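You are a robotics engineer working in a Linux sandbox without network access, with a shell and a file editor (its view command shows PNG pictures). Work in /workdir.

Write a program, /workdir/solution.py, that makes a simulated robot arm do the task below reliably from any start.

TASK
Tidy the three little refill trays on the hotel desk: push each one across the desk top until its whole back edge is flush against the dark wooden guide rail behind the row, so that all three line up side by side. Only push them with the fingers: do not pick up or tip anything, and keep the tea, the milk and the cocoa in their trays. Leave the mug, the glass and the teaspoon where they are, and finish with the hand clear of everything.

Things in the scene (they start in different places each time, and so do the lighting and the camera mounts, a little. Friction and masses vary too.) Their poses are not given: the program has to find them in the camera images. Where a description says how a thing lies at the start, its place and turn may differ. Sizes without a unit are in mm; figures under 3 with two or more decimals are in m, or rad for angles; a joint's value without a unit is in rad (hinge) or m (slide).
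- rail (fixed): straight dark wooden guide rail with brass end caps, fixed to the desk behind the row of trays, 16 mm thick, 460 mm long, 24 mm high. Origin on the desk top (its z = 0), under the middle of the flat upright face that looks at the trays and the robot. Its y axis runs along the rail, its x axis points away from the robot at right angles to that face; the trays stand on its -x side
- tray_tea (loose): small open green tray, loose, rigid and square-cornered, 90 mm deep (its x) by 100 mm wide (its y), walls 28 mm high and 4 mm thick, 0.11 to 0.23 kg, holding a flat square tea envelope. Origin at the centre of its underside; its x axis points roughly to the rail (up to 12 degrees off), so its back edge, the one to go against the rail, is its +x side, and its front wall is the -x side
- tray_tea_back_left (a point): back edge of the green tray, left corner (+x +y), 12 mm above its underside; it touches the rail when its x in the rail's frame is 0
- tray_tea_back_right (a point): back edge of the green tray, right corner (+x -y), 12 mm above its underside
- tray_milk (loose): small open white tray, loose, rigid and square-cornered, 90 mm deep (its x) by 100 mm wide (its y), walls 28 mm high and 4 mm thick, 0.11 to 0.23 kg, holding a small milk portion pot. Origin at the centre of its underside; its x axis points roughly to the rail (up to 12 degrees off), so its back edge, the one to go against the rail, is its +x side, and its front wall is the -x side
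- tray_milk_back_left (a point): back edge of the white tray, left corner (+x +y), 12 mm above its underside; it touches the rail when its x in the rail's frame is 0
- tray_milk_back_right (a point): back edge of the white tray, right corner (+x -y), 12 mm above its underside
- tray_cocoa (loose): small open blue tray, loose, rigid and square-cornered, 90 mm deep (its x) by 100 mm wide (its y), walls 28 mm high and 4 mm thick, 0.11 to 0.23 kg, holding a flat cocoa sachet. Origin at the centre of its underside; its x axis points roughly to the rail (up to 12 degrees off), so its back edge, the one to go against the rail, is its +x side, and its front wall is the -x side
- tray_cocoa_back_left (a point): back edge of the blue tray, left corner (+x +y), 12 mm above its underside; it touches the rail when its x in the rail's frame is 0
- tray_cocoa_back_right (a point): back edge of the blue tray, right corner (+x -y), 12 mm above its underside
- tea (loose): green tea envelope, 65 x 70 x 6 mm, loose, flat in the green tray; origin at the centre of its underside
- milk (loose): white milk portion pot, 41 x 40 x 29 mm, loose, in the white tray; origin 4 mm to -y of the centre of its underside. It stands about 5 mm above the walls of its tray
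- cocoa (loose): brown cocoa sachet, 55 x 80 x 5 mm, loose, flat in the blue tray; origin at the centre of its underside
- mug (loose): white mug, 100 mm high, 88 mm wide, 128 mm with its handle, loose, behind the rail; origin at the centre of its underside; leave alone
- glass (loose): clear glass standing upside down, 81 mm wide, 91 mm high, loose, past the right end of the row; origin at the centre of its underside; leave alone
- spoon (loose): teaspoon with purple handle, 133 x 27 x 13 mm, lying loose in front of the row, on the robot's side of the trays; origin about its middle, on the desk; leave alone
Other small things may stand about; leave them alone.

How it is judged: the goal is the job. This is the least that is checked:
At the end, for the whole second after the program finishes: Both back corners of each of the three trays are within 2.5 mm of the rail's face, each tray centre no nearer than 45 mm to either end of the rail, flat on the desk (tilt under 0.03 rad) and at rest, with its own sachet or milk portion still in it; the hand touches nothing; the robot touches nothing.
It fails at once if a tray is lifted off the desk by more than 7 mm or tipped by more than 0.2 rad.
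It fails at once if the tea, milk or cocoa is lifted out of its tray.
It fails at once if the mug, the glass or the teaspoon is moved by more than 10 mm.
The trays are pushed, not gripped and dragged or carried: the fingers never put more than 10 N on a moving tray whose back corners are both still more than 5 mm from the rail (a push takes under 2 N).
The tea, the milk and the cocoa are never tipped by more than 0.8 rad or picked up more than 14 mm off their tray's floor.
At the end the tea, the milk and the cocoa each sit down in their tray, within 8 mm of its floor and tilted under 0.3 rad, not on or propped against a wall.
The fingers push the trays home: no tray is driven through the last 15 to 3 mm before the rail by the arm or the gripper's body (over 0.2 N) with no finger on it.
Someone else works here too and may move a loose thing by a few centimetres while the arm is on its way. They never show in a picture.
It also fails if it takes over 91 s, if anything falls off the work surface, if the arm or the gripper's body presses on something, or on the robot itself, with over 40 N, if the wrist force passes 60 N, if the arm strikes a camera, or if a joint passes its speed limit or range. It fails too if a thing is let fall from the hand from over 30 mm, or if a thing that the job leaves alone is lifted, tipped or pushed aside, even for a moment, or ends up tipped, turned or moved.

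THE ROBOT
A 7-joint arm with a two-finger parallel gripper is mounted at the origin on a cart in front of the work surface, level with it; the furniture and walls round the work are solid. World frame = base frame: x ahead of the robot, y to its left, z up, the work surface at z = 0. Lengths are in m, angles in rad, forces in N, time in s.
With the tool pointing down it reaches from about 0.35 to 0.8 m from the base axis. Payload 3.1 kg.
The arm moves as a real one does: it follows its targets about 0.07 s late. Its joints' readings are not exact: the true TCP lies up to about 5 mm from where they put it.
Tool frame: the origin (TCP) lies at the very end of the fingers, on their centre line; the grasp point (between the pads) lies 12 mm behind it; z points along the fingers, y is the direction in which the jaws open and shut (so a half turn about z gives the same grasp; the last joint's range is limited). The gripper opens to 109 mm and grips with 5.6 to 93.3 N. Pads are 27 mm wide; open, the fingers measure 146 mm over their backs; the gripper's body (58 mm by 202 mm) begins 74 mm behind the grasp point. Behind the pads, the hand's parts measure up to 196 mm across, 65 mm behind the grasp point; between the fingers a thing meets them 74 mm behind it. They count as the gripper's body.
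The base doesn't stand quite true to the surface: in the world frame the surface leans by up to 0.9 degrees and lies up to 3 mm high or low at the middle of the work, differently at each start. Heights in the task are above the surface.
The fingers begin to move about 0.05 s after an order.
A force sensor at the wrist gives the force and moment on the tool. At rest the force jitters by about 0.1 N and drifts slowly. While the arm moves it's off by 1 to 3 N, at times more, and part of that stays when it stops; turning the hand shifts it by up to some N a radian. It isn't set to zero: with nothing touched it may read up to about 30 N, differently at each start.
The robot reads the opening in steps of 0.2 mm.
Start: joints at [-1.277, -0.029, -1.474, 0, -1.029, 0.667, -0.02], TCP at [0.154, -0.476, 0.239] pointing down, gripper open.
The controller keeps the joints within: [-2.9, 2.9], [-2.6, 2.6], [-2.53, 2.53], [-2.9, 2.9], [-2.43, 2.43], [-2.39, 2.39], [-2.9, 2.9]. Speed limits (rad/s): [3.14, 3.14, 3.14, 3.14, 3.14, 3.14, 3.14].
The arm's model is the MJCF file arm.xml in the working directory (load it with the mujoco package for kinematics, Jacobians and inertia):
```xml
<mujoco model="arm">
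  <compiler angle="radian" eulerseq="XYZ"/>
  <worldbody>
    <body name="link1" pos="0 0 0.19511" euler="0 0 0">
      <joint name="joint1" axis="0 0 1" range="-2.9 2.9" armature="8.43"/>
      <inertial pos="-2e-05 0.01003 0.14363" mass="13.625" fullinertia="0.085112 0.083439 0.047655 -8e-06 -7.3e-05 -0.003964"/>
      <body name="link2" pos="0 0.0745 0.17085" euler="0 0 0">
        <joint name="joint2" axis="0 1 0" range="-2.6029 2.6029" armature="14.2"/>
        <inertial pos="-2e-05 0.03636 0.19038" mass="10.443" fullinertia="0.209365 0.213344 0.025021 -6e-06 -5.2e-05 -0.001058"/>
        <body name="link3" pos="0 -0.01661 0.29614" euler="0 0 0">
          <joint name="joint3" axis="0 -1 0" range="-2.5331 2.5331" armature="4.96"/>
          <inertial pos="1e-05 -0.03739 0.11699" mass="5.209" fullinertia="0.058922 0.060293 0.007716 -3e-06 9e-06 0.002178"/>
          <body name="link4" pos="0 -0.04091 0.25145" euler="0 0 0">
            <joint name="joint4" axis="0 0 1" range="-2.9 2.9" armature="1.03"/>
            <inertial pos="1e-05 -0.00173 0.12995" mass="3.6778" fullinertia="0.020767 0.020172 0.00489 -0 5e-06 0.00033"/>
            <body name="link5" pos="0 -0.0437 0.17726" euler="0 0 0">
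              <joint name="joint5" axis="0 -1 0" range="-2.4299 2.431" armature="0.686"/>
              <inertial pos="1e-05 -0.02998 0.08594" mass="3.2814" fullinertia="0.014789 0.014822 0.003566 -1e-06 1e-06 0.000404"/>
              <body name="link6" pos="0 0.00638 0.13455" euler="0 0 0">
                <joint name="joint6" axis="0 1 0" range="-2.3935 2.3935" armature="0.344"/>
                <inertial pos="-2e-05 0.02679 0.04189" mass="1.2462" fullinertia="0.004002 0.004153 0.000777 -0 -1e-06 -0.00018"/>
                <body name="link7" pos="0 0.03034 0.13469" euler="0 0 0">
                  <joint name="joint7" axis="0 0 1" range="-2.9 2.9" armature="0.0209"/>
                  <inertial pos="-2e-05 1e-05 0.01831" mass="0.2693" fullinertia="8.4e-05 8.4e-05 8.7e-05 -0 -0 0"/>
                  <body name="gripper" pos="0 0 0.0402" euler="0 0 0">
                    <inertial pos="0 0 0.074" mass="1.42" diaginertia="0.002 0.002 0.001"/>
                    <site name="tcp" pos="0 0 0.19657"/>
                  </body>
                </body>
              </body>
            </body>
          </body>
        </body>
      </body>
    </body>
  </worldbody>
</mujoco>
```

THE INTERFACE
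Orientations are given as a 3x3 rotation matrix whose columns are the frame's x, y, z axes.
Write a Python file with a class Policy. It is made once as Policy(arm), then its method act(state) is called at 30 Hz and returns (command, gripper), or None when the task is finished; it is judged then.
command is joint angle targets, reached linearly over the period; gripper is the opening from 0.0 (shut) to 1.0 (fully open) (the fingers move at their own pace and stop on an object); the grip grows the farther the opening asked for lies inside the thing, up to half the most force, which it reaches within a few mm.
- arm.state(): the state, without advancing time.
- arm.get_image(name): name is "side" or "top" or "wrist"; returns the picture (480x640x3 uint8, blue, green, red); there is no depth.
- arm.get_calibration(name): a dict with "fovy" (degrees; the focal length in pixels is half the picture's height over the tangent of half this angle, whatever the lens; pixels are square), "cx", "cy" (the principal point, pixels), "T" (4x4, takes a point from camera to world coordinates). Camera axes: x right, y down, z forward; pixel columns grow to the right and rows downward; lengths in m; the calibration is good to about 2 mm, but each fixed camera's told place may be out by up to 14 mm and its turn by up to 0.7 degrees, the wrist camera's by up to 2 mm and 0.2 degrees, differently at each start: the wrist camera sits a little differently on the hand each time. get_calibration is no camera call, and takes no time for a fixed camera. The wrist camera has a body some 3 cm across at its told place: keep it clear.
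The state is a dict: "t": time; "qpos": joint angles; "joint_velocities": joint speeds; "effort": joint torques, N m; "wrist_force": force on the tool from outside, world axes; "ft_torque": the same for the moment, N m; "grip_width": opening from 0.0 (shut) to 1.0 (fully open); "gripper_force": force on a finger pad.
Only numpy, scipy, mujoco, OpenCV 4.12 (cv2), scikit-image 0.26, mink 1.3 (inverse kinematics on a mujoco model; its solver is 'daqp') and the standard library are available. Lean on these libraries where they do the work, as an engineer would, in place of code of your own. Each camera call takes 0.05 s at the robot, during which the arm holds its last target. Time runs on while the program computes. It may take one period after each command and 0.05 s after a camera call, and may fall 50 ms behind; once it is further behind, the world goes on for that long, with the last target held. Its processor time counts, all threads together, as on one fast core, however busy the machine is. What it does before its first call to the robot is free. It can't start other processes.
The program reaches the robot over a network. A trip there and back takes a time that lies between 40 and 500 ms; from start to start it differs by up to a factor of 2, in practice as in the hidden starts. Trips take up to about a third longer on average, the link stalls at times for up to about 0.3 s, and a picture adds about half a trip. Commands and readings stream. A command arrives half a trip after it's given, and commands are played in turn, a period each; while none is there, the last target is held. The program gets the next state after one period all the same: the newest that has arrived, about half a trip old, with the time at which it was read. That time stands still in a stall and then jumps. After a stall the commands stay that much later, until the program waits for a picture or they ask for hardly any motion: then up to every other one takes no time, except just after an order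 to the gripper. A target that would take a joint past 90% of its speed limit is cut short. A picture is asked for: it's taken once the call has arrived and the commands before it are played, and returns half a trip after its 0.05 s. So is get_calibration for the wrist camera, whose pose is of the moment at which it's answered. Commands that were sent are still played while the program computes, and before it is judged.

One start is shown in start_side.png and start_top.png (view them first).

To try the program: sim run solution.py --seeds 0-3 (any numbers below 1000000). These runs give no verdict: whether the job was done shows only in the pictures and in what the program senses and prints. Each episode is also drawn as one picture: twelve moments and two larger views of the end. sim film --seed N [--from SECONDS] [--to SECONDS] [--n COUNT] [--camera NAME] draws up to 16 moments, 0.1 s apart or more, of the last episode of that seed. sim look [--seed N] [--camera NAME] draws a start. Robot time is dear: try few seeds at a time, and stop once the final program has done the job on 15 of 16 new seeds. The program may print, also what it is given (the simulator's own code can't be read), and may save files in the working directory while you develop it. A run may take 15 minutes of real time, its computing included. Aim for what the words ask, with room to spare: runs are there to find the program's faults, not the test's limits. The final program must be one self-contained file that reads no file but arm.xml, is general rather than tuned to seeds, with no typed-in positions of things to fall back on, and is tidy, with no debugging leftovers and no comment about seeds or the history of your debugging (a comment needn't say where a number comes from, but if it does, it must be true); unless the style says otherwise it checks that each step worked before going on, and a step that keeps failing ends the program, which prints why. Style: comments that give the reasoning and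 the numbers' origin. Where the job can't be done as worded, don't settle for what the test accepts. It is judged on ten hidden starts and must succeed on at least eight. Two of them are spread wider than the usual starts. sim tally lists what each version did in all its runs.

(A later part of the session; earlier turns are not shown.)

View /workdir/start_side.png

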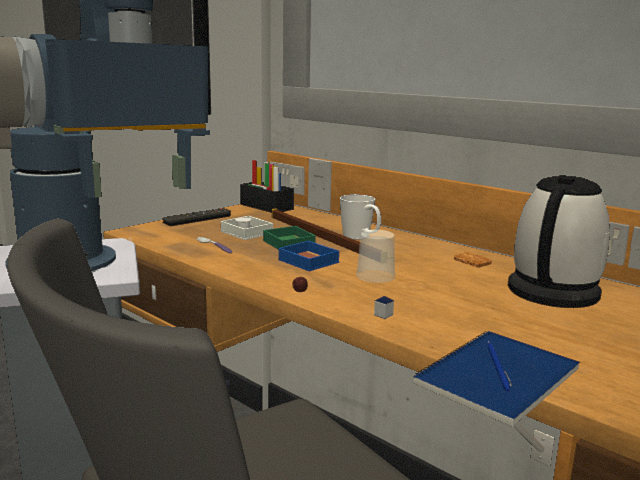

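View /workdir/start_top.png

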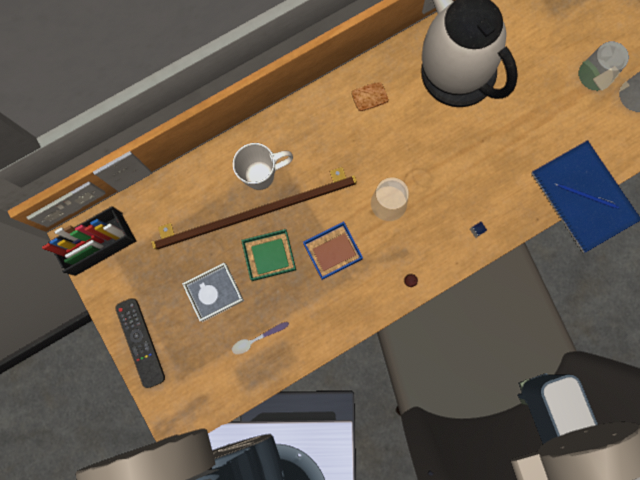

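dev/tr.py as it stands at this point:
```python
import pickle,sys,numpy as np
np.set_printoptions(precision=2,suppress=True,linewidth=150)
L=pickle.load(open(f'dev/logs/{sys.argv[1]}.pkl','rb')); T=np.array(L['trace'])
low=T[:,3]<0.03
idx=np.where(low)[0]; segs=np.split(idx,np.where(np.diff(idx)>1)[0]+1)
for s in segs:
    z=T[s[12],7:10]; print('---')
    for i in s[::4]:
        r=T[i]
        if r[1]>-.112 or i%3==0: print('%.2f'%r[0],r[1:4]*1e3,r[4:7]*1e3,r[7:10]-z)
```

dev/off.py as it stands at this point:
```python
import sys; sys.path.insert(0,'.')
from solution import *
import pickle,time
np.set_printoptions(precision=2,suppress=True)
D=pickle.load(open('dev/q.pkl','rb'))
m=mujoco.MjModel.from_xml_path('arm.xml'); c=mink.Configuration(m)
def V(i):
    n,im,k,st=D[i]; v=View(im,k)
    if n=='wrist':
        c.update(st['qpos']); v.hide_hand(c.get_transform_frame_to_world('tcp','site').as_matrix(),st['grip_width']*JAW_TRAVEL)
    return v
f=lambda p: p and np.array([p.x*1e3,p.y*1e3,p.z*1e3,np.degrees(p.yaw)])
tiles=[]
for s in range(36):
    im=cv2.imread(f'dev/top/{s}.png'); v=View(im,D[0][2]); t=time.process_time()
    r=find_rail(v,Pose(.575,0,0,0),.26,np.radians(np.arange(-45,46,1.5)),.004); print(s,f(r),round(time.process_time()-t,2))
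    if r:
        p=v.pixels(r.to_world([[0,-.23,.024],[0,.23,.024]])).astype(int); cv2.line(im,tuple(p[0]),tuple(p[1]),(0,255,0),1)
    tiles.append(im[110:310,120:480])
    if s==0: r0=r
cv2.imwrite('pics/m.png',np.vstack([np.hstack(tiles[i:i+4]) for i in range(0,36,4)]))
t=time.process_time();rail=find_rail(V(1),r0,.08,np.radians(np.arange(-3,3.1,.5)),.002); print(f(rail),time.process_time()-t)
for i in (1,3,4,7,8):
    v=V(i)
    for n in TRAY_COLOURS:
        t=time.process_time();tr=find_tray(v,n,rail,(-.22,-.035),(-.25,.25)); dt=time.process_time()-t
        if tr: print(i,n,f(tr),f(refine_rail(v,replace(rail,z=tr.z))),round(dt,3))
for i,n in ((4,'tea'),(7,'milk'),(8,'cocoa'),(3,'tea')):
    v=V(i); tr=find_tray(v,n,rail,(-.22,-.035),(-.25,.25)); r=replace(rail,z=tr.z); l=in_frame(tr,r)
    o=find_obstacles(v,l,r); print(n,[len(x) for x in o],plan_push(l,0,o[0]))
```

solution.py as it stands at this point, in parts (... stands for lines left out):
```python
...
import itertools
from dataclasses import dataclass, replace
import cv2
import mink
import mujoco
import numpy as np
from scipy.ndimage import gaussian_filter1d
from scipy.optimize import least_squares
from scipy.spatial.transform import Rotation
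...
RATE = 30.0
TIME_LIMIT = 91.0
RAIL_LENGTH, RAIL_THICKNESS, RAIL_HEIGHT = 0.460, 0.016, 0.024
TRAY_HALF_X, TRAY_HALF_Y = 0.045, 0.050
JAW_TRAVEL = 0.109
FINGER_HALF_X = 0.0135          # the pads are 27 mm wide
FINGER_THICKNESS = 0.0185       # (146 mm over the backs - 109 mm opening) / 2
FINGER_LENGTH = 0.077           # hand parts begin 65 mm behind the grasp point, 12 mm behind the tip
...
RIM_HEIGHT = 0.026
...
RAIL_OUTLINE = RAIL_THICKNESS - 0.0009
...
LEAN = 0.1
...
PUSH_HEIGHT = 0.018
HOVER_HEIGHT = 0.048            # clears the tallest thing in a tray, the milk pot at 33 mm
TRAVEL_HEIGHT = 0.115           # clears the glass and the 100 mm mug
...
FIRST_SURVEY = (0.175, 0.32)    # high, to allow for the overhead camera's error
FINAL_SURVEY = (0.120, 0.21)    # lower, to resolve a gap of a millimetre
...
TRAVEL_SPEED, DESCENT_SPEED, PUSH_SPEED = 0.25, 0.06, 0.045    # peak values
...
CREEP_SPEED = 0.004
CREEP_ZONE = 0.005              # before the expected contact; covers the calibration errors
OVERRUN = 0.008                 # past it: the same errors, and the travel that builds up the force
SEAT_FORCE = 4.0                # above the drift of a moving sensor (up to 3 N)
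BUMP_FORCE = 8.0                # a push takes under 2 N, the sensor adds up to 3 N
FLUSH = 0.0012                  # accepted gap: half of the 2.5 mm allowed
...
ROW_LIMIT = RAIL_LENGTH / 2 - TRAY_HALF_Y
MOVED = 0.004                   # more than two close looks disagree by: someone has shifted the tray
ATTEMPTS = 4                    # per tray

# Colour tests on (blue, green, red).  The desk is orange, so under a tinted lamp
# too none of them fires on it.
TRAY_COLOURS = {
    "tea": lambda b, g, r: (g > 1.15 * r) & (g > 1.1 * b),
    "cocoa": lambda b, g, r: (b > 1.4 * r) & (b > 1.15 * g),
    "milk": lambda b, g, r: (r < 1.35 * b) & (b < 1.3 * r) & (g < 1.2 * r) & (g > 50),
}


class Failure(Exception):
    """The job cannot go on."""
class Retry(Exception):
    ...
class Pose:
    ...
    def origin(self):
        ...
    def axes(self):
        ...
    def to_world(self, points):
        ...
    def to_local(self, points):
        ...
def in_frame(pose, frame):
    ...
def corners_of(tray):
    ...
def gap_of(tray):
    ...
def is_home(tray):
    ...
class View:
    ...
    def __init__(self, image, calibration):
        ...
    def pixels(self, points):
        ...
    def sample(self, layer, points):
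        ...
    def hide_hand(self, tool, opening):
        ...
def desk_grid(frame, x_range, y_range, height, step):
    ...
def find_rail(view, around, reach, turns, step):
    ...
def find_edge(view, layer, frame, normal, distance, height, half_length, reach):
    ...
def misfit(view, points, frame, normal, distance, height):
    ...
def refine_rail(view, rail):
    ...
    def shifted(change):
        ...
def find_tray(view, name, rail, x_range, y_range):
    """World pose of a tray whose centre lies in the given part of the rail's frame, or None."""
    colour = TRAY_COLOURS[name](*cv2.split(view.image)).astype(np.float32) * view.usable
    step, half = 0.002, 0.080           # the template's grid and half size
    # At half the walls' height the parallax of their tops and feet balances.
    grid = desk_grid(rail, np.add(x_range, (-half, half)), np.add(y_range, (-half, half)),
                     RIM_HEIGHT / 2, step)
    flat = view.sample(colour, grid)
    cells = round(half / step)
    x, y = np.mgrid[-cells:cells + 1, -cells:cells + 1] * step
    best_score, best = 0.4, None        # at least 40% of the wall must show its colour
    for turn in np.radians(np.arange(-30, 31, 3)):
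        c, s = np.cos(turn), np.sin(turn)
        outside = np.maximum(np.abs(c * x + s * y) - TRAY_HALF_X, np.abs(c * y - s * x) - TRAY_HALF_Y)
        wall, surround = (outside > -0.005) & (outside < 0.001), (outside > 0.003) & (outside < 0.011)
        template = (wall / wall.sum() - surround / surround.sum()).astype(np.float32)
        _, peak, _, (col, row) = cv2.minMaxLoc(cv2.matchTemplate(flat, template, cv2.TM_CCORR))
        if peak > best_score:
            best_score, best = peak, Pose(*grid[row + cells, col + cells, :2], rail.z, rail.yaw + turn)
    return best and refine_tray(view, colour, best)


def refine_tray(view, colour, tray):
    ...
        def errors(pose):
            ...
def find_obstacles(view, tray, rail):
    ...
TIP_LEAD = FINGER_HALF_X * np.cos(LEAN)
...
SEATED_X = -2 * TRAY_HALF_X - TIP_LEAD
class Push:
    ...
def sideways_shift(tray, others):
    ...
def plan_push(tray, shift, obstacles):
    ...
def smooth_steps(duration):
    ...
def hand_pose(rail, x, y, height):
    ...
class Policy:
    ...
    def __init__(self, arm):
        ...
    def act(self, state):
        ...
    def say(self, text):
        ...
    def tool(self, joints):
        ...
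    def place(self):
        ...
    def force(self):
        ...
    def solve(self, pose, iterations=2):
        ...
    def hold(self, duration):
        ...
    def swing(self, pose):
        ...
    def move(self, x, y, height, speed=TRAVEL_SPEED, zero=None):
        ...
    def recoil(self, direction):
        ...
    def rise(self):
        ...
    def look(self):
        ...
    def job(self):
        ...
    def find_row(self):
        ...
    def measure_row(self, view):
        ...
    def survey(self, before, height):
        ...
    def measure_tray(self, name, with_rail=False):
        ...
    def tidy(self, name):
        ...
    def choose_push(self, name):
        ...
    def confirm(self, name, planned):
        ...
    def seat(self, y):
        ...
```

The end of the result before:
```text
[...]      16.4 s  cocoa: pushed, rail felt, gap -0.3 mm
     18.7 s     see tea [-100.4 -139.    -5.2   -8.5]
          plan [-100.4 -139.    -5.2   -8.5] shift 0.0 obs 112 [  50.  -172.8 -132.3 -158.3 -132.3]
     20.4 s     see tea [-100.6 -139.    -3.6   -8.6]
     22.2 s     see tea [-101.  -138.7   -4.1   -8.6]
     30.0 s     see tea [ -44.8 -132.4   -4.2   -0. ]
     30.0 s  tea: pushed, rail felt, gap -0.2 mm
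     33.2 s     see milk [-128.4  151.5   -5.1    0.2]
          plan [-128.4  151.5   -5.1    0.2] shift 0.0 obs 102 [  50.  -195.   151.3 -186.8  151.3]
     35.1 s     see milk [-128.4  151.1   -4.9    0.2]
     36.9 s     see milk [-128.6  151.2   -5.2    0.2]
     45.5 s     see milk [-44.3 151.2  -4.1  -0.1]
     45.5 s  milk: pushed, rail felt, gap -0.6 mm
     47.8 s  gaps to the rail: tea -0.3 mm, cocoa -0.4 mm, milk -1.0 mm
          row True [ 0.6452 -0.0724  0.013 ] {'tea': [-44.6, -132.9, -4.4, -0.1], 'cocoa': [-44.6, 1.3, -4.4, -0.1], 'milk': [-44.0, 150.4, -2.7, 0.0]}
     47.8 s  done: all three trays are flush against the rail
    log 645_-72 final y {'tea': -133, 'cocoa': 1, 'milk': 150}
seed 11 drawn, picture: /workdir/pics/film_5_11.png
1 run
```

```bash
cd /workdir; cat > dev/obs.py <<'E'
import sys; sys.path.insert(0,'.')
from solution import *
import pickle
tiles=[]
for f in sys.argv[1:]:
    L=pickle.load(open(f'dev/logs/{f}.pkl','rb'))
    for V in L['views']:
        if len(V)<6: continue
        im,k,tool,o,name,r=V; rail=Pose(**r); p=rail.to_local(tool[:3,3])
        if p[2]<.1 or p[0]>-.125: continue
        v=View(im,k); v.hide_hand(tool,o); l=in_frame(find_tray(v,name,rail,(-.22,-.03),(-.25,.25)),rail)
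        a,b=find_obstacles(v,l,rail); im=im.copy(); im[v.usable==0]//=2
        for pts,c in ((a,(0,255,255)),(b,(0,0,255))):
            for q in v.pixels(rail.to_world(np.c_[pts,np.full(len(pts),.018)])).astype(int)[::3]: cv2.circle(im,tuple(q),0,c,1)
        P=plan_push(l,0,a) or plan_push(l,0,b)
        for sgn in (1,-1):
            q=np.array([(P.start_x+i*.0135,P.start_y+sgn*(P.opening/2+j*.0185),.018) for i,j in((-1,0),(1,0),(1,1),(-1,1))])
            cv2.polylines(im,[v.pixels(rail.to_world(q)).astype(np.int32)],True,(255,255,0),1)
        tiles.append(im[:350])
while len(tiles)%3: tiles.append(tiles[0]*0)
cv2.imwrite('pics/m.png',np.vstack([np.hstack(tiles[i:i+3]) for i in range(0,len(tiles),3)]))
E
python dev/obs.py 612_-94 645_-72 0; python dev/tr.py 645_-72 | tail -32
```

View /workdir/pics/m.png

```text
39.08 [-135.08  151.29   18.09] [-153.79  151.12   17.96] [-0.17 -0.62  0.77]
39.43 [-120.81  151.29   18.04] [-138.43  151.24   17.91] [-0.29  0.82  0.3 ]
39.90 [-111.9   151.29   18.02] [-121.73  151.27   17.91] [-0.52  0.   -0.57]
40.03 [-110.24  151.29   18.02] [-118.02  151.26   17.89] [-0.63  0.08  0.8 ]
40.17 [-109.19  151.29   18.01] [-114.82  151.27   17.91] [-0.27  0.26 -0.24]
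40.30 [-108.64  151.29   18.01] [-112.4   151.27   17.93] [-0.11  0.7   0.31]
40.39 [-108.45  151.29   18.01] [-111.09  151.28   17.94] [-0.87  0.38  0.2 ]
40.55 [-108.43  151.29   18.01] [-109.55  151.28   17.95] [-0.41  0.78  0.17]
40.70 [-108.43  151.29   18.01] [-108.78  151.29   17.97] [-0.19  0.53  0.3 ]
40.83 [-108.43  151.29   18.01] [-108.45  151.29   17.98] [-0.52 -0.03 -0.31]
40.96 [-107.89  151.29   18.01] [-108.36  151.3    18.  ] [-0.33  0.35 -0.06]
41.08 [-107.36  151.29   18.01] [-108.36  151.3    18.  ] [-0.06  0.39  0.09]
41.23 [-106.82  151.29   18.01] [-108.33  151.3    18.01] [-0.57  0.2  -0.46]
41.38 [-106.29  151.29   18.01] [-107.58  151.37   18.08] [-0.29  0.4  -0.17]
41.43 [-106.02  151.29   18.01] [-107.33  151.32   18.06] [-0.18  0.25 -0.24]
41.57 [-105.49  151.29   18.01] [-106.77  151.28   18.05] [-0.51  0.76 -0.01]
41.77 [-104.96  151.29   18.01] [-106.21  151.25   18.04] [-0.54  0.34  0.27]
41.90 [-104.42  151.29   18.01] [-105.95  151.24   18.02] [-0.83  0.4   0.43]
41.99 [-104.02  151.29   18.01] [-105.74  151.27   18.  ] [-0.83  0.3   0.56]
42.13 [-103.49  151.29   18.01] [-105.29  151.28   17.96] [-0.64  0.68  0.22]
42.30 [-102.96  151.29   18.01] [-104.46  151.3    17.94] [-0.27  0.23  0.5 ]
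42.43 [-102.42  151.29   18.01] [-104.16  151.3    17.95] [-0.07  0.4   0.21]
42.57 [-101.89  151.29   18.01] [-103.52  151.3    17.96] [-0.06 -0.06 -0.01]
42.65 [-101.49  151.29   18.01] [-103.29  151.3    17.96] [-0.4   0.03 -0.02]
42.83 [-100.96  151.29   18.01] [-102.49  151.3    17.97] [-0.14  0.51  0.04]
42.97 [-100.42  151.29   18.01] [-102.1   151.27   17.96] [-0.6   0.46  0.32]
43.08 [-99.89 151.29  18.01] [-102.05  151.25   17.94] [-1.7   0.42  1.63]
43.23 [-99.36 151.29  18.01] [-102.01  151.24   17.9 ] [-3.59  0.44  3.32]
43.37 [-101.36  151.28   17.99] [-101.97  151.23   17.85] [-5.63  0.56  5.77]
43.49 [-106.86  151.24   17.9 ] [-101.96  151.23   17.82] [-6.36  0.64  6.87]
43.61 [-106.98  151.24   19.03] [-101.95  151.23   17.77] [-7.33  0.41  7.42]
43.73 [-106.98  151.24   28.93] [-101.97  151.21   17.7 ] [-5.41  0.89  5.76]
```

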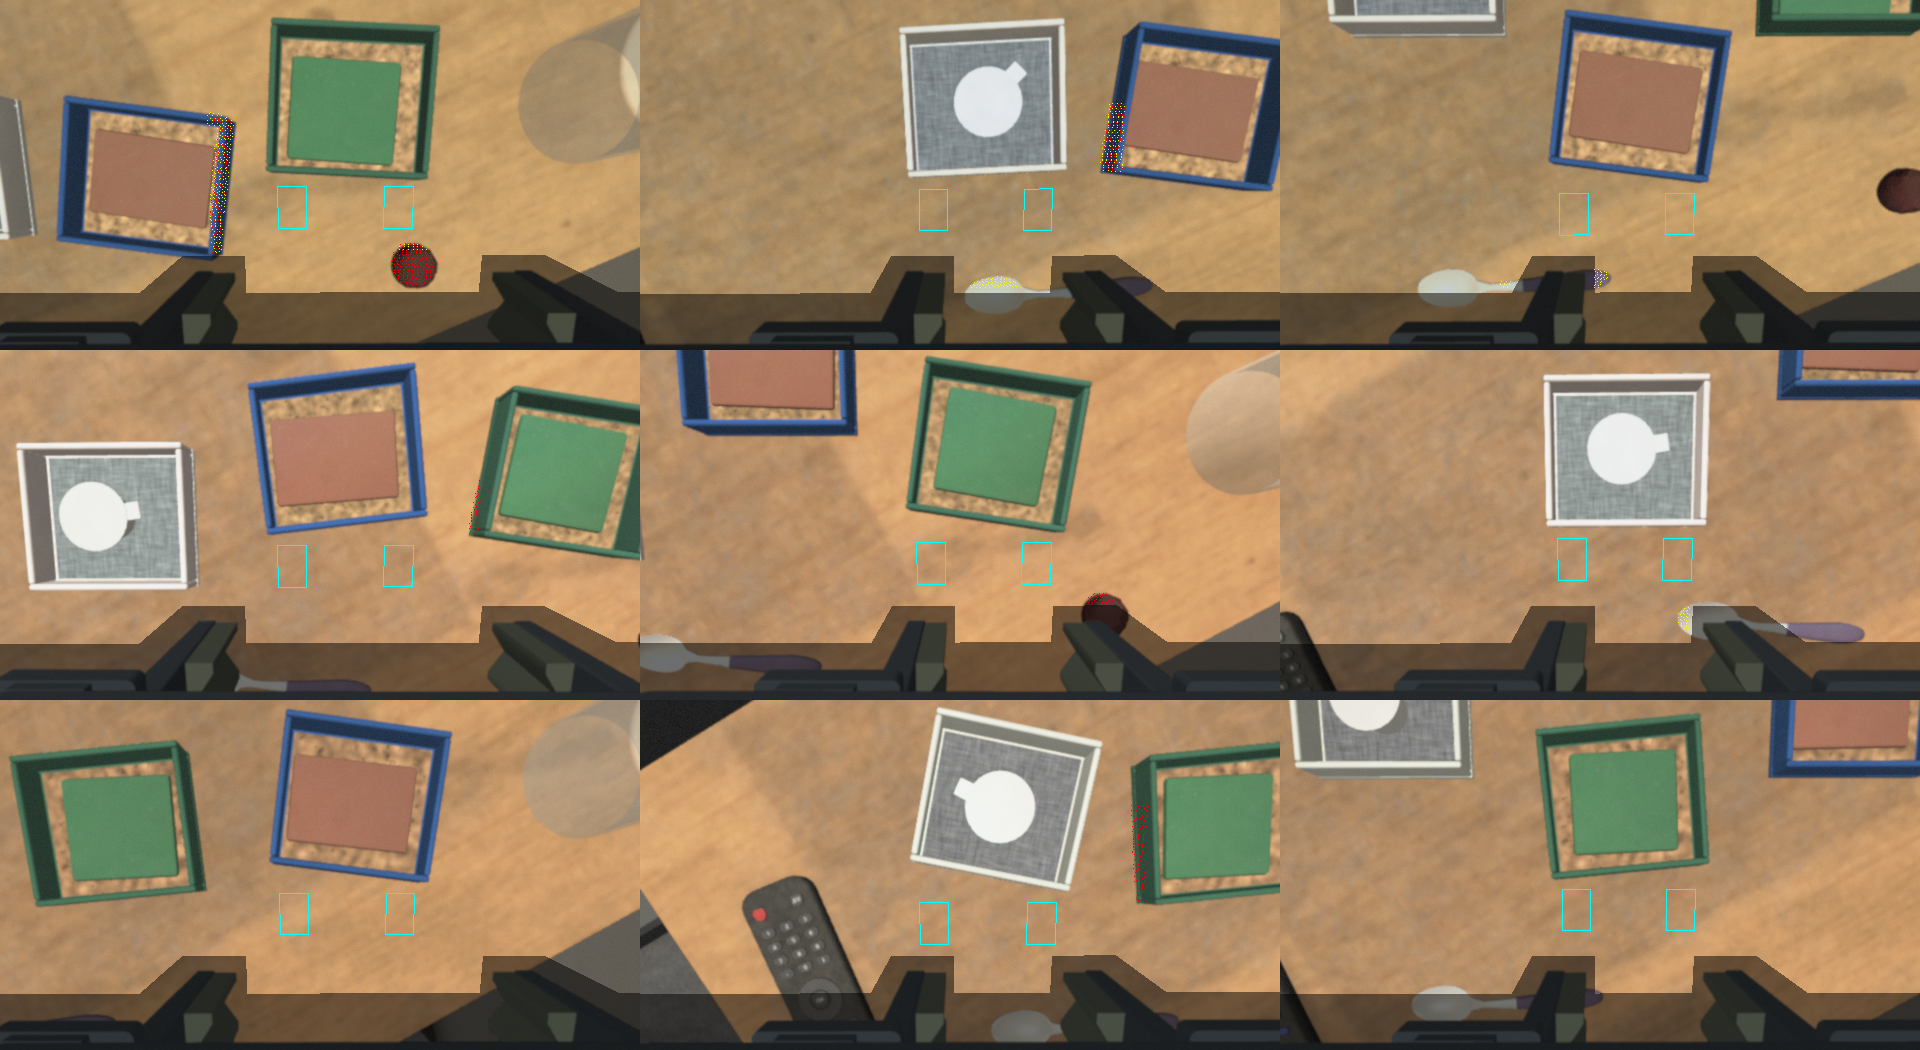

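```bash
cd /workdir; cat > dev/force.py <<'E'

def sideways_shift(tray,others):
    if abs(tray.y)<.07: return 0.
    return np.sign(tray.y)*min(.025,0.6*(gap_of(tray)-CREEP_ZONE))
_fo=find_obstacles
def find_obstacles(view,tray,rail):
    o=_fo(view,tray,rail)
    if abs(tray.y)<.07:
        m=corners_of(tray)[2:].mean(0); a=np.linspace(0,6.3,60)
        ball=m+(-.03,.03)+.015*np.c_[np.cos(a),np.sin(a)]
        o=[np.vstack([x,ball]) for x in o]
    return o
E
python dev/mk.py dev/force.py; sim run dev/traced.py --seeds 9
```

```text
seed 9: ran (64.59 s, 0.67 s of it while the program computed)
  peaks (forces smoothed over 0.04 s; joint_speed as a share of its limit): {'wrist_N': 11.52, 'joint_speed': 0.41}
  printed:
      3.0 s  gaps to the rail: tea 63.0 mm, cocoa 95.6 mm, milk 96.6 mm
          row True [ 0.6884 -0.0257  0.2749] {'tea': [-99.1, 150.6, -3.2, 9.5], 'cocoa': [-134.6, -131.8, -2.2, 6.5], 'milk': [-132.2, 2.5, 1.8, -10.0]}
      5.9 s     see tea [-101.5  150.4   -3.6    9.6]
          plan [-101.5  150.4   -3.6    9.6] shift 25.0 obs 0 [  50.  -174.6  142.9 -159.3  167.9]
      7.5 s     see tea [-100.5  150.1   -1.6    9.6]
      9.3 s     see tea [-101.5  150.2   -2.5    9.6]
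     16.2 s     see tea [-44.8 167.8  -3.9   0. ]
     16.2 s  tea: pushed, rail felt, gap -0.2 mm
     19.6 s     see cocoa [-132.9 -131.5   -1.6    6.5]
          plan [-132.9 -131.5   -1.6    6.5] shift -25.0 obs 220 [  50.  -204.  -136.6 -191.  -161.6]
     21.3 s  cocoa: the tray is not where it was expected
     24.8 s  gaps to the rail: tea -0.5 mm, cocoa 95.5 mm, milk 96.4 mm
          row True [ 0.6884 -0.0257  0.2756] {'tea': [-44.5, 168.3, -2.7, -0.0], 'cocoa': [-134.5, -131.2, -2.1, 6.6], 'milk': [-132.0, 3.1, 2.0, -10.0]}
     27.4 s     see milk [-135.9    3.4   -1.6  -10. ]
          plan [-135.9    3.4   -1.6  -10. ] shift 0.0 obs 1533 [  20.  -210.2   -8.8 -193.7   -8.8]
     29.1 s     see milk [-134.9    2.8   -0.8  -10.1]
     30.8 s     see milk [-135.2    2.7   -1.   -10.1]
     39.3 s     see milk [-44.4  11.2  -1.9  -0. ]
     39.3 s  milk: pushed, rail felt, gap -0.6 mm
     41.6 s     see cocoa [-132.9 -130.9   -1.7    6.5]
          plan [-132.9 -130.9   -1.7    6.5] shift -25.0 obs 0 [  50. -204. -136. -191. -161.]
     43.2 s  cocoa: the tray is not where it was expected
     46.7 s  gaps to the rail: tea -0.4 mm, cocoa 95.5 mm, milk -0.9 mm
          row True [ 0.6884 -0.0257  0.2755] {'tea': [-44.4, 168.1, -2.2, -0.2], 'cocoa': [-134.5, -131.3, -2.3, 6.6], 'milk': [-44.0, 11.2, 1.5, 0.1]}
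     49.6 s     see cocoa [-135.7 -130.9   -2.     6.5]
          plan [-135.7 -130.9   -2.     6.5] shift -25.0 obs 0 [  50.  -206.8 -136.  -193.9 -161. ]
     51.2 s  cocoa: the tray is not where it was expected
     54.7 s  gaps to the rail: tea -0.5 mm, cocoa 95.5 mm, milk -0.9 mm
          row True [ 0.6884 -0.0257  0.2751] {'tea': [-44.4, 168.0, -2.0, -0.1], 'cocoa': [-134.5, -131.3, -2.2, 6.5], 'milk': [-44.0, 11.2, 1.4, 0.1]}
     57.5 s     see cocoa [-135.6 -130.9   -2.     6.5]
          plan [-135.6 -130.9   -2.     6.5] shift -25.0 obs 0 [  50.  -206.7 -136.  -193.8 -161. ]
     59.2 s  cocoa: the tray is not where it was expected
     62.7 s  gaps to the rail: tea -0.5 mm, cocoa 95.5 mm, milk -0.9 mm
          row True [ 0.6885 -0.0257  0.2751] {'tea': [-44.5, 168.1, -2.5, -0.1], 'cocoa': [-134.5, -131.4, -2.1, 6.6], 'milk': [-44.1, 11.2, 1.6, -0.0]}
     62.7 s  giving up: the cocoa tray is not home after 4 attempts
    log 688_-25 final y {'tea': 168, 'cocoa': -131, 'milk': 11}
seed 9 drawn, picture: /workdir/pics/film_6_9.png
1 run
```

```bash
cd /workdir; cat > dev/dbg.py <<'E'
import sys; sys.path.insert(0,'.')
from solution import *
import solution,pickle
L=pickle.load(open(f'dev/logs/688_-25.pkl','rb')); V=L['views']
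rail=Pose(**V[6][5]); im,k,tool,o=V[7][:4]; v=View(im,k); v.hide_hand(tool,o)
ls=solution.least_squares
def L2(*a,**k):
    r=ls(*a,**k); print(r.x,len(r.fun),np.mean(abs(r.fun)<1),np.round(r.fun,1)); return r
solution.least_squares=L2
print(find_tray(v,'cocoa',rail,(-.19,-.07),(-.19,-.07)))
c=TRAY_COLOURS['cocoa'](*cv2.split(v.image))
cv2.imwrite('pics/m.png',np.hstack([im,np.dstack([c*255]*3).astype('uint8'),V[6][0]]))
E
python dev/dbg.py
```

View /workdir/pics/m.png

```text
[ 0.59331334 -0.18871844 -0.0011821   0.38856392] 106 1.0 [-0.1 -0.1 -0.  -0.  -0.2 -0.1  0.1 -0.1 -0.1 -0.  -0.   0.   0.   0.1
 -0.1 -0.1 -0.1 -0.   0.   0.  -0.1 -0.1 -0.1 -0.1 -0.  -0.   0.   0.
 -0.1 -0.  -0.   0.   0.   0.1 -0.1 -0.1 -0.1 -0.   0.  -0.2 -0.1 -0.1
 -0.1 -0.1 -0.  -0.   0.   0.  -0.1 -0.1 -0.1 -0.  -0.   0.   0.   0.1
 -0.  -0.   0.   0.   0.1 -0.1 -0.1 -0.1 -0.  -0.   0.   0.1  0.1  0.1
  0.1  0.2 -0.   0.   0.   0.1  0.1  0.1  0.2  0.2  0.   0.2  0.2  0.2
  0.2  0.1  0.1  0.1  0.1 -0.   0.   0.   0.1  0.1  0.1 -0.1 -0.  -0.
  0.  -0.2  0.1 -0.1 -0.1 -0.  -0.   0. ]
[ 0.59331179 -0.18873099 -0.00112145  0.38907938] 106 1.0 [-0.  -0.  -0.  -0.  -0.  -0.  -0.  -0.  -0.  -0.  -0.  -0.  -0.  -0.
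 -0.  -0.  -0.  -0.  -0.  -0.  -0.  -0.  -0.   0.   0.   0.   0.   0.
 -0.  -0.  -0.  -0.  -0.  -0.  -0.  -0.  -0.  -0.  -0.  -0.  -0.  -0.
 -0.  -0.  -0.  -0.  -0.  -0.  -0.  -0.  -0.   0.   0.   0.   0.   0.
 -0.  -0.  -0.  -0.  -0.  -0.  -0.  -0.  -0.  -0.  -0.  -0.   0.   0.
  0.   0.   0.   0.   0.   0.   0.2  0.2  0.   0.   0.   0.1  0.2  0.2
  0.2 -0.   0.2 -0.   0.2 -0.   0.2 -0.  -0.  -0.  -0.  -0.  -0.  -0.
 -0.  -0.  -0.  -0.  -0.  -0.  -0.  -0.2]
[ 0.59330767 -0.18871574 -0.00111037  0.38894928] 106 1.0 [-0.  -0.  -0.2 -0.  -0.  -0.  -0.  -0.  -0.  -0.  -0.  -0.  -0.  -0.
 -0.  -0.  -0.  -0.  -0.  -0.  -0.  -0.  -0.  -0.  -0.  -0.  -0.  -0.
  0.   0.   0.   0.   0.   0.   0.   0.   0.   0.   0.  -0.2  0.   0.
 -0.2  0.  -0.  -0.  -0.  -0.  -0.  -0.  -0.  -0.  -0.  -0.  -0.  -0.
 -0.  -0.  -0.  -0.  -0.  -0.  -0.  -0.  -0.  -0.  -0.  -0.  -0.  -0.
 -0.  -0.  -0.  -0.  -0.  -0.   0.2  0.2  0.2  0.2 -0.   0.   0.2  0.
  0.   0.   0.2  0.   0.   0.   0.   0.   0.   0.   0.   0.   0.   0.
  0.   0.   0.   0.   0.  -0.2  0.  -0.2]
Pose(x=np.float64(0.5933076696283797), y=np.float64(-0.18871573679734455), z=np.float64(-0.0011103717224659661), yaw=np.float64(0.3889492840021958))
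```

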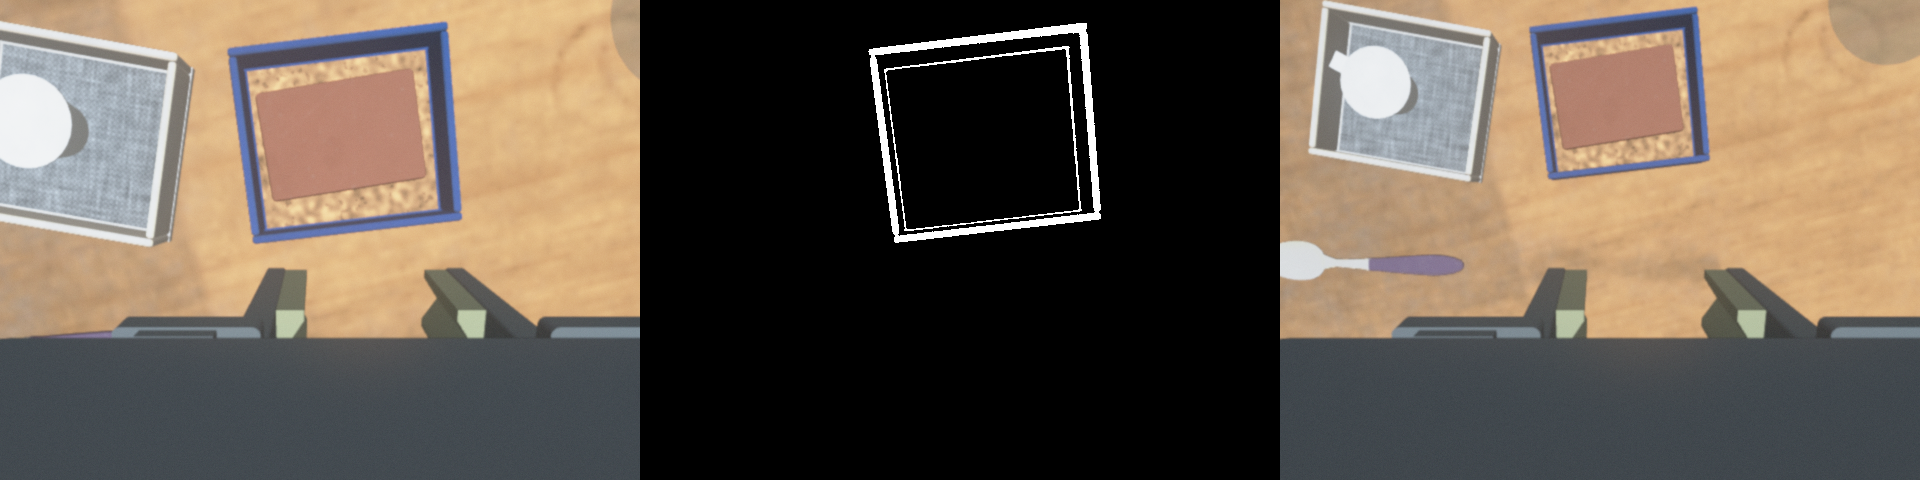

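```bash
cd /workdir; python - <<'E'
s=open('solution.py').read()
def between(a,b,new):
    global s
    i=s.index(a); j=s.index(b,i); s=s[:i]+new+s[j:]
between("    # At half the walls' height","    return best and refine_tray",'''    # The lit rim always shows its colour.  Where the shaded walls do as well, the
    # coloured band is centred on half their height, so both levels are tried.
    grids = [desk_grid(rail, np.add(x_range, (-half, half)), np.add(y_range, (-half, half)), height, step)
             for height in (RIM_HEIGHT, RIM_HEIGHT / 2)]
    flats = [view.sample(colour, grid) for grid in grids]
    cells = round(half / step)
    x, y = np.mgrid[-cells:cells + 1, -cells:cells + 1] * step
    best_score, best = 0.25, None       # lenient, since the outline fit rejects what is no tray
    for turn in np.radians(np.arange(-32, 33, 4)):
        c, s = np.cos(turn), np.sin(turn)
        outside = np.maximum(np.abs(c * x + s * y) - TRAY_HALF_X, np.abs(c * y - s * x) - TRAY_HALF_Y)
        wall, surround = (outside > -0.005) & (outside < 0.001), (outside > 0.003) & (outside < 0.011)
        template = (wall / wall.sum() - surround / surround.sum()).astype(np.float32)
        for grid, flat in zip(grids, flats):
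            _, peak, _, (col, row) = cv2.minMaxLoc(cv2.matchTemplate(flat, template, cv2.TM_CCORR))
            if peak > best_score:
                best_score, best = peak, Pose(*grid[row + cells, col + cells, :2], rail.z, rail.yaw + turn)
''')
open('solution.py','w').write(s)
E
cat > dev/col.py <<'E'
import sys; sys.path.insert(0,'.')
from solution import *
import pickle,glob
np.set_printoptions(precision=2,suppress=True)
o=[]
for s in range(36):
    im=cv2.imread(f'dev/top/{s}.png').astype(float); d=np.median(im[150:190,420:500].reshape(-1,3),0); o.append([d[2]/d[1],d[0]/d[1],d[1]])
o=np.array(o); print('desk r/g b/g g',o.min(0),o.max(0),o[[0,29,11,9]])
for f in sorted(glob.glob('dev/logs/*')):
    for V in pickle.load(open(f,'rb'))['views']:
        if len(V)<6: continue
        im,k,tool,op,name,r=V; rail=Pose(**r); p=rail.to_local(tool[:3,3])
        if p[2]<.1 or p[0]<-.125: continue
        v=View(im,k); t=find_tray(v,name,rail,(-.22,-.03),(-.25,.25))
        c=np.median(v.sample(v.image,desk_grid(t,(-.0435,-.0425),(-.04,.04),.028,.0005)).reshape(-1,3),0); print(f,name,c,'r/g %.2f b/g %.2f r/b %.2f'%(c[2]/c[1],c[0]/c[1],c[2]/c[0]))
E
python dev/col.py
```

```text
desk r/g b/g g [  1.3    0.53 125.  ] [  1.48   0.65 154.  ] [[  1.43   0.56 143.  ]
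 [  1.33   0.55 146.  ]
 [  1.4    0.56 139.  ]
 [  1.32   0.65 140.  ]]
dev/logs/0.pkl cocoa [168.36 110.06  69.68] r/g 0.63 b/g 1.53 r/b 0.41
dev/logs/0.pkl milk [225.23 236.03 236.35] r/g 1.00 b/g 0.95 r/b 1.05
dev/logs/0.pkl tea [103.67 134.28  85.85] r/g 0.64 b/g 0.77 r/b 0.83
dev/logs/612_-94.pkl tea [ 94.06 120.23  76.49] r/g 0.64 b/g 0.78 r/b 0.81
dev/logs/612_-94.pkl milk [223.69 230.73 228.2 ] r/g 0.99 b/g 0.97 r/b 1.02
dev/logs/612_-94.pkl cocoa [158.42 101.64  62.58] r/g 0.62 b/g 1.56 r/b 0.39
dev/logs/645_-72.pkl cocoa [180.39 114.19  72.56] r/g 0.64 b/g 1.58 r/b 0.40
dev/logs/645_-72.pkl tea [108.98 132.77  83.2 ] r/g 0.63 b/g 0.82 r/b 0.76
dev/logs/645_-72.pkl milk [233.37 237.03 241.06] r/g 1.02 b/g 0.98 r/b 1.03
dev/logs/688_-25.pkl tea [126.75 149.43 107.26] r/g 0.72 b/g 0.85 r/b 0.85
dev/logs/688_-25.pkl milk [235.14 234.45 233.01] r/g 0.99 b/g 1.00 r/b 0.99
```

```bash
cd /workdir; sed -i 's/(g > 1.15 \* r) & (g > 1.1 \* b)/(g > 1.12 * r) \& (g > 1.03 * b)/; s/(b > 1.4 \* r) & (b > 1.15 \* g)/(b > 1.25 * r) \& (b > 1.12 * g)/' solution.py; grep -n "lambda b" solution.py
cat > dev/stress.py <<'E'
import sys; sys.path.insert(0,'.')
from solution import *
import pickle,glob
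np.set_printoptions(precision=2,suppress=True)
rng=np.random.default_rng(1); n=bad=0; E=[]; fo=0
for f in sorted(glob.glob('dev/logs/*')):
    VV=pickle.load(open(f,'rb'))['views']; rail=[Pose(**V[5]) for V in VV if len(V)==6][0]
    for i,V in enumerate(VV):
        if len(V)<4: continue
        im,k,tool,op=V[:4]; v=View(im,k); v.hide_hand(tool,op); p=rail.to_local(tool[:3,3])
        names=list(TRAY_COLOURS) if p[2]>.18 else V[4:5]
        for name in names:
            ref=find_tray(v,name,rail,(-.22,-.035),(-.25,.25))
            if ref is None: print('REF missing',f,i,name); continue
            l=in_frame(ref,rail)
            for j in range(2):
                g=rng.uniform(.92,1.08,3)*rng.uniform(.6,1.2); h=rng.uniform(0,30)
                w=View(np.clip(im*g+h+rng.normal(0,2,im.shape),0,255).astype('uint8'),k); w.hide_hand(tool,op)
                d=rng.uniform(-.03,.03,2); lee=np.array([-.06,.06])
                rr=((-.22,-.035),(-.25,.25)) if p[2]>.18 else (l.x+d[0]+lee,l.y+d[1]+lee)
                t=find_tray(w,name,replace(rail,z=rail.z+rng.uniform(-.006,.006)),*rr); n+=1
                if t is None: bad+=1; print('miss',f,i,name,g,h,p); continue
                E.append(np.r_[np.abs(t.origin-ref.origin)*1e3,abs(np.degrees(t.yaw-ref.yaw)),p[2]])
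                if E[-1][:2].max()>1.5: print('off',f,i,name,E[-1])
                if .1<p[2]<.18 and p[0]<-.125:
                    r=replace(rail,z=t.z); a=plan_push(in_frame(t,r),0,find_obstacles(w,in_frame(t,r),r)[0])
                    if a is None or abs(a.opening-.05)>1e-6: print('plan',f,i,a)
E=np.array(E); print(n,bad,'close',E[E[:,4]<.18].max(0),'survey',E[E[:,4]>.18].max(0))
E
python dev/stress.py
```

```text
71:    "tea": lambda b, g, r: (g > 1.12 * r) & (g > 1.03 * b),
72:    "cocoa": lambda b, g, r: (b > 1.25 * r) & (b > 1.12 * g),
73:    "milk": lambda b, g, r: (r < 1.35 * b) & (b < 1.3 * r) & (g < 1.2 * r) & (g > 50),
162 0 close [0.21 0.06 1.34 0.14 0.12] survey [0.34 0.97 2.86 0.09 0.33]
```

```bash
cd /workdir; python dev/mk.py; for s in 33 20 16 17; do sim run dev/traced.py --seeds $s | grep -v "   see"; done
```

```text
seed 33: ran (51.0 s, 0.59 s of it while the program computed)
  peaks (forces smoothed over 0.04 s; joint_speed as a share of its limit): {'wrist_N': 4.09, 'joint_speed': 0.42}
  printed:
      2.8 s  gaps to the rail: tea 70.2 mm, cocoa 51.1 mm, milk 87.8 mm
          row True [ 0.5275 -0.062   0.0884] {'tea': [-114.3, -144.9, -4.0, 1.0], 'cocoa': [-90.4, 137.0, -2.5, 6.3], 'milk': [-123.2, -1.2, 2.9, -10.3]}
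          plan [-92.3 135.9  -2.    6.3] shift 0.0 obs 606 [  50.  -163.3  130.9 -150.5  130.9]
     17.3 s  cocoa: pushed, rail not felt, gap -11.6 mm
          plan [-111.3 -144.6   -1.3    1. ] shift 0.0 obs 5071 None
          plan [-111.3 -144.6   -1.3    1. ] shift 0.0 obs 0 [  50.  -178.4 -145.4 -169.7 -145.4]
     32.7 s  tea: pushed, rail not felt, gap -6.9 mm
          plan [-111.6   -1.3   -0.7  -10.2] shift 0.0 obs 552 [  50.  -185.1    6.7 -169.3    6.7]
     47.2 s  milk: pushed, rail not felt, gap -10.7 mm
     49.0 s  gaps to the rail: tea -6.9 mm, cocoa -11.7 mm, milk -11.4 mm
          row True [ 0.5264 -0.0621  0.0885] {'tea': [-38.0, -145.8, -3.8, -0.1], 'cocoa': [-33.1, 131.3, -1.6, -0.3], 'milk': [-33.4, 7.0, 1.1, -0.2]}
     49.0 s  done: all three trays are flush against the rail
    log 526_-62 final y {'tea': -146, 'cocoa': 131, 'milk': 7}
seed 33 drawn, picture: /workdir/pics/film_7_33.png
1 run
seed 20: ran (49.98 s, 0.46 s of it while the program computed)
  peaks (forces smoothed over 0.04 s; joint_speed as a share of its limit): {'wrist_N': 11.24, 'joint_speed': 0.42}
  printed:
      3.2 s  gaps to the rail: tea 66.2 mm, cocoa 76.5 mm, milk 79.3 mm
          row True [0.6651 0.0228 0.1892] {'tea': [-100.8, 0.0, -1.8, 11.1], 'cocoa': [-115.1, 134.4, -2.5, 7.0], 'milk': [-119.4, -145.5, 3.2, -5.4]}
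          plan [-101.7   -0.7   -1.8   11. ] shift 0.0 obs 624 [  50.  -175.8   -9.3 -159.3   -9.3]
     16.7 s  tea: pushed, rail felt, gap 0.1 mm
          plan [-114.8  132.8   -2.8    7. ] shift 0.0 obs 0 [  50.  -186.2  127.3 -172.9  127.3]
     30.7 s  cocoa: pushed, rail felt, gap 0.1 mm
          plan [-120.  -147.1    1.7   -5.5] shift 0.0 obs 0 [  50.  -190.4 -142.8 -178.2 -142.8]
     45.8 s  milk: pushed, rail felt, gap -0.4 mm
     48.0 s  gaps to the rail: tea 0.3 mm, cocoa 0.2 mm, milk -0.3 mm
          row True [0.6646 0.0227 0.1881] {'tea': [-45.2, -10.0, -0.4, -0.1], 'cocoa': [-45.2, 128.1, -1.6, -0.0], 'milk': [-44.5, -141.9, 4.0, -0.2]}
     48.0 s  done: all three trays are flush against the rail
    log 664_22 final y {'tea': -10, 'cocoa': 128, 'milk': -142}
seed 20 drawn, picture: /workdir/pics/film_8_20.png
1 run
seed 16: ran (52.76 s, 0.51 s of it while the program computed)
  peaks (forces smoothed over 0.04 s; joint_speed as a share of its limit): {'wrist_N': 11.05, 'joint_speed': 0.41}
  printed:
      3.2 s  gaps to the rail: tea 51.3 mm, cocoa 97.9 mm, milk 84.8 mm
          row True [0.6509 0.0341 0.1245] {'tea': [-88.8, 133.5, -1.6, 8.0], 'cocoa': [-132.5, 5.4, 0.5, 11.0], 'milk': [-125.8, -135.9, 4.5, 4.4]}
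      6.1 s  tea: the tray has been moved
          plan [-104.6  132.7   -1.1    8.1] shift 0.0 obs 1063 [  50.  -176.8  126.3 -162.6  126.3]
     18.5 s  tea: pushed, rail felt, gap -0.1 mm
          plan [-126.1 -136.2    3.3    4.4] shift 0.0 obs 204 [  50.  -195.7 -139.6 -184.4 -139.6]
     34.0 s  milk: pushed, rail felt, gap -0.4 mm
          plan [-133.3    5.6    0.3   11.1] shift 0.0 obs 180 [  50.  -207.4   -3.  -190.9   -3. ]
     49.0 s  cocoa: pushed, rail felt, gap -0.1 mm
     50.8 s  gaps to the rail: tea -0.0 mm, cocoa -0.0 mm, milk -0.4 mm
          row True [0.6511 0.0341 0.1253] {'tea': [-44.9, 126.8, -0.4, -0.1], 'cocoa': [-44.9, -3.9, 0.7, -0.1], 'milk': [-44.5, -138.8, 4.5, 0.1]}
     50.8 s  done: all three trays are flush against the rail
    log 651_34 final y {'tea': 127, 'cocoa': -4, 'milk': -139}
seed 16 drawn, picture: /workdir/pics/film_9_16.png
1 run
seed 17: ran (46.13 s, 0.4 s of it while the program computed)
  peaks (forces smoothed over 0.04 s; joint_speed as a share of its limit): {'wrist_N': 9.73, 'joint_speed': 0.42}
  printed:
      2.5 s  gaps to the rail: tea 89.0 mm, cocoa 63.4 mm, milk 80.7 mm
          row True [ 0.6185 -0.1373  0.1239] {'tea': [-131.5, -134.5, -4.0, 2.8], 'cocoa': [-98.6, -9.4, -2.5, -10.4], 'milk': [-123.3, 136.5, 4.7, 2.7]}
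          plan [-99.   -8.5  -0.4 -10.4] shift 0.0 obs 1276 [  50.  -172.6   -0.3 -156.6   -0.3]
     14.6 s  cocoa: pushed, rail felt, gap 0.4 mm
          plan [-125.6  137.4    1.2    2.5] shift 0.0 obs 138 [  50.  -193.9  135.4 -184.   135.4]
     27.3 s  milk: pushed, rail felt, gap -0.0 mm
          plan [-127.  -133.    -1.7    2.6] shift 0.0 obs 1295 [  50.  -195.4 -135.  -185.4 -135. ]
     42.2 s  tea: pushed, rail felt, gap 0.2 mm
     44.2 s  gaps to the rail: tea 0.3 mm, cocoa 0.5 mm, milk -0.1 mm
          row True [ 0.6175 -0.1374  0.1258] {'tea': [-45.3, -135.3, -1.9, -0.0], 'cocoa': [-45.3, 0.1, -0.4, -0.1], 'milk': [-44.8, 135.3, 4.6, -0.0]}
     44.2 s  done: all three trays are flush against the rail
    log 617_-137 final y {'tea': -135, 'cocoa': 0, 'milk': 135}
seed 17 drawn, picture: /workdir/pics/film_10_17.png
1 run
```

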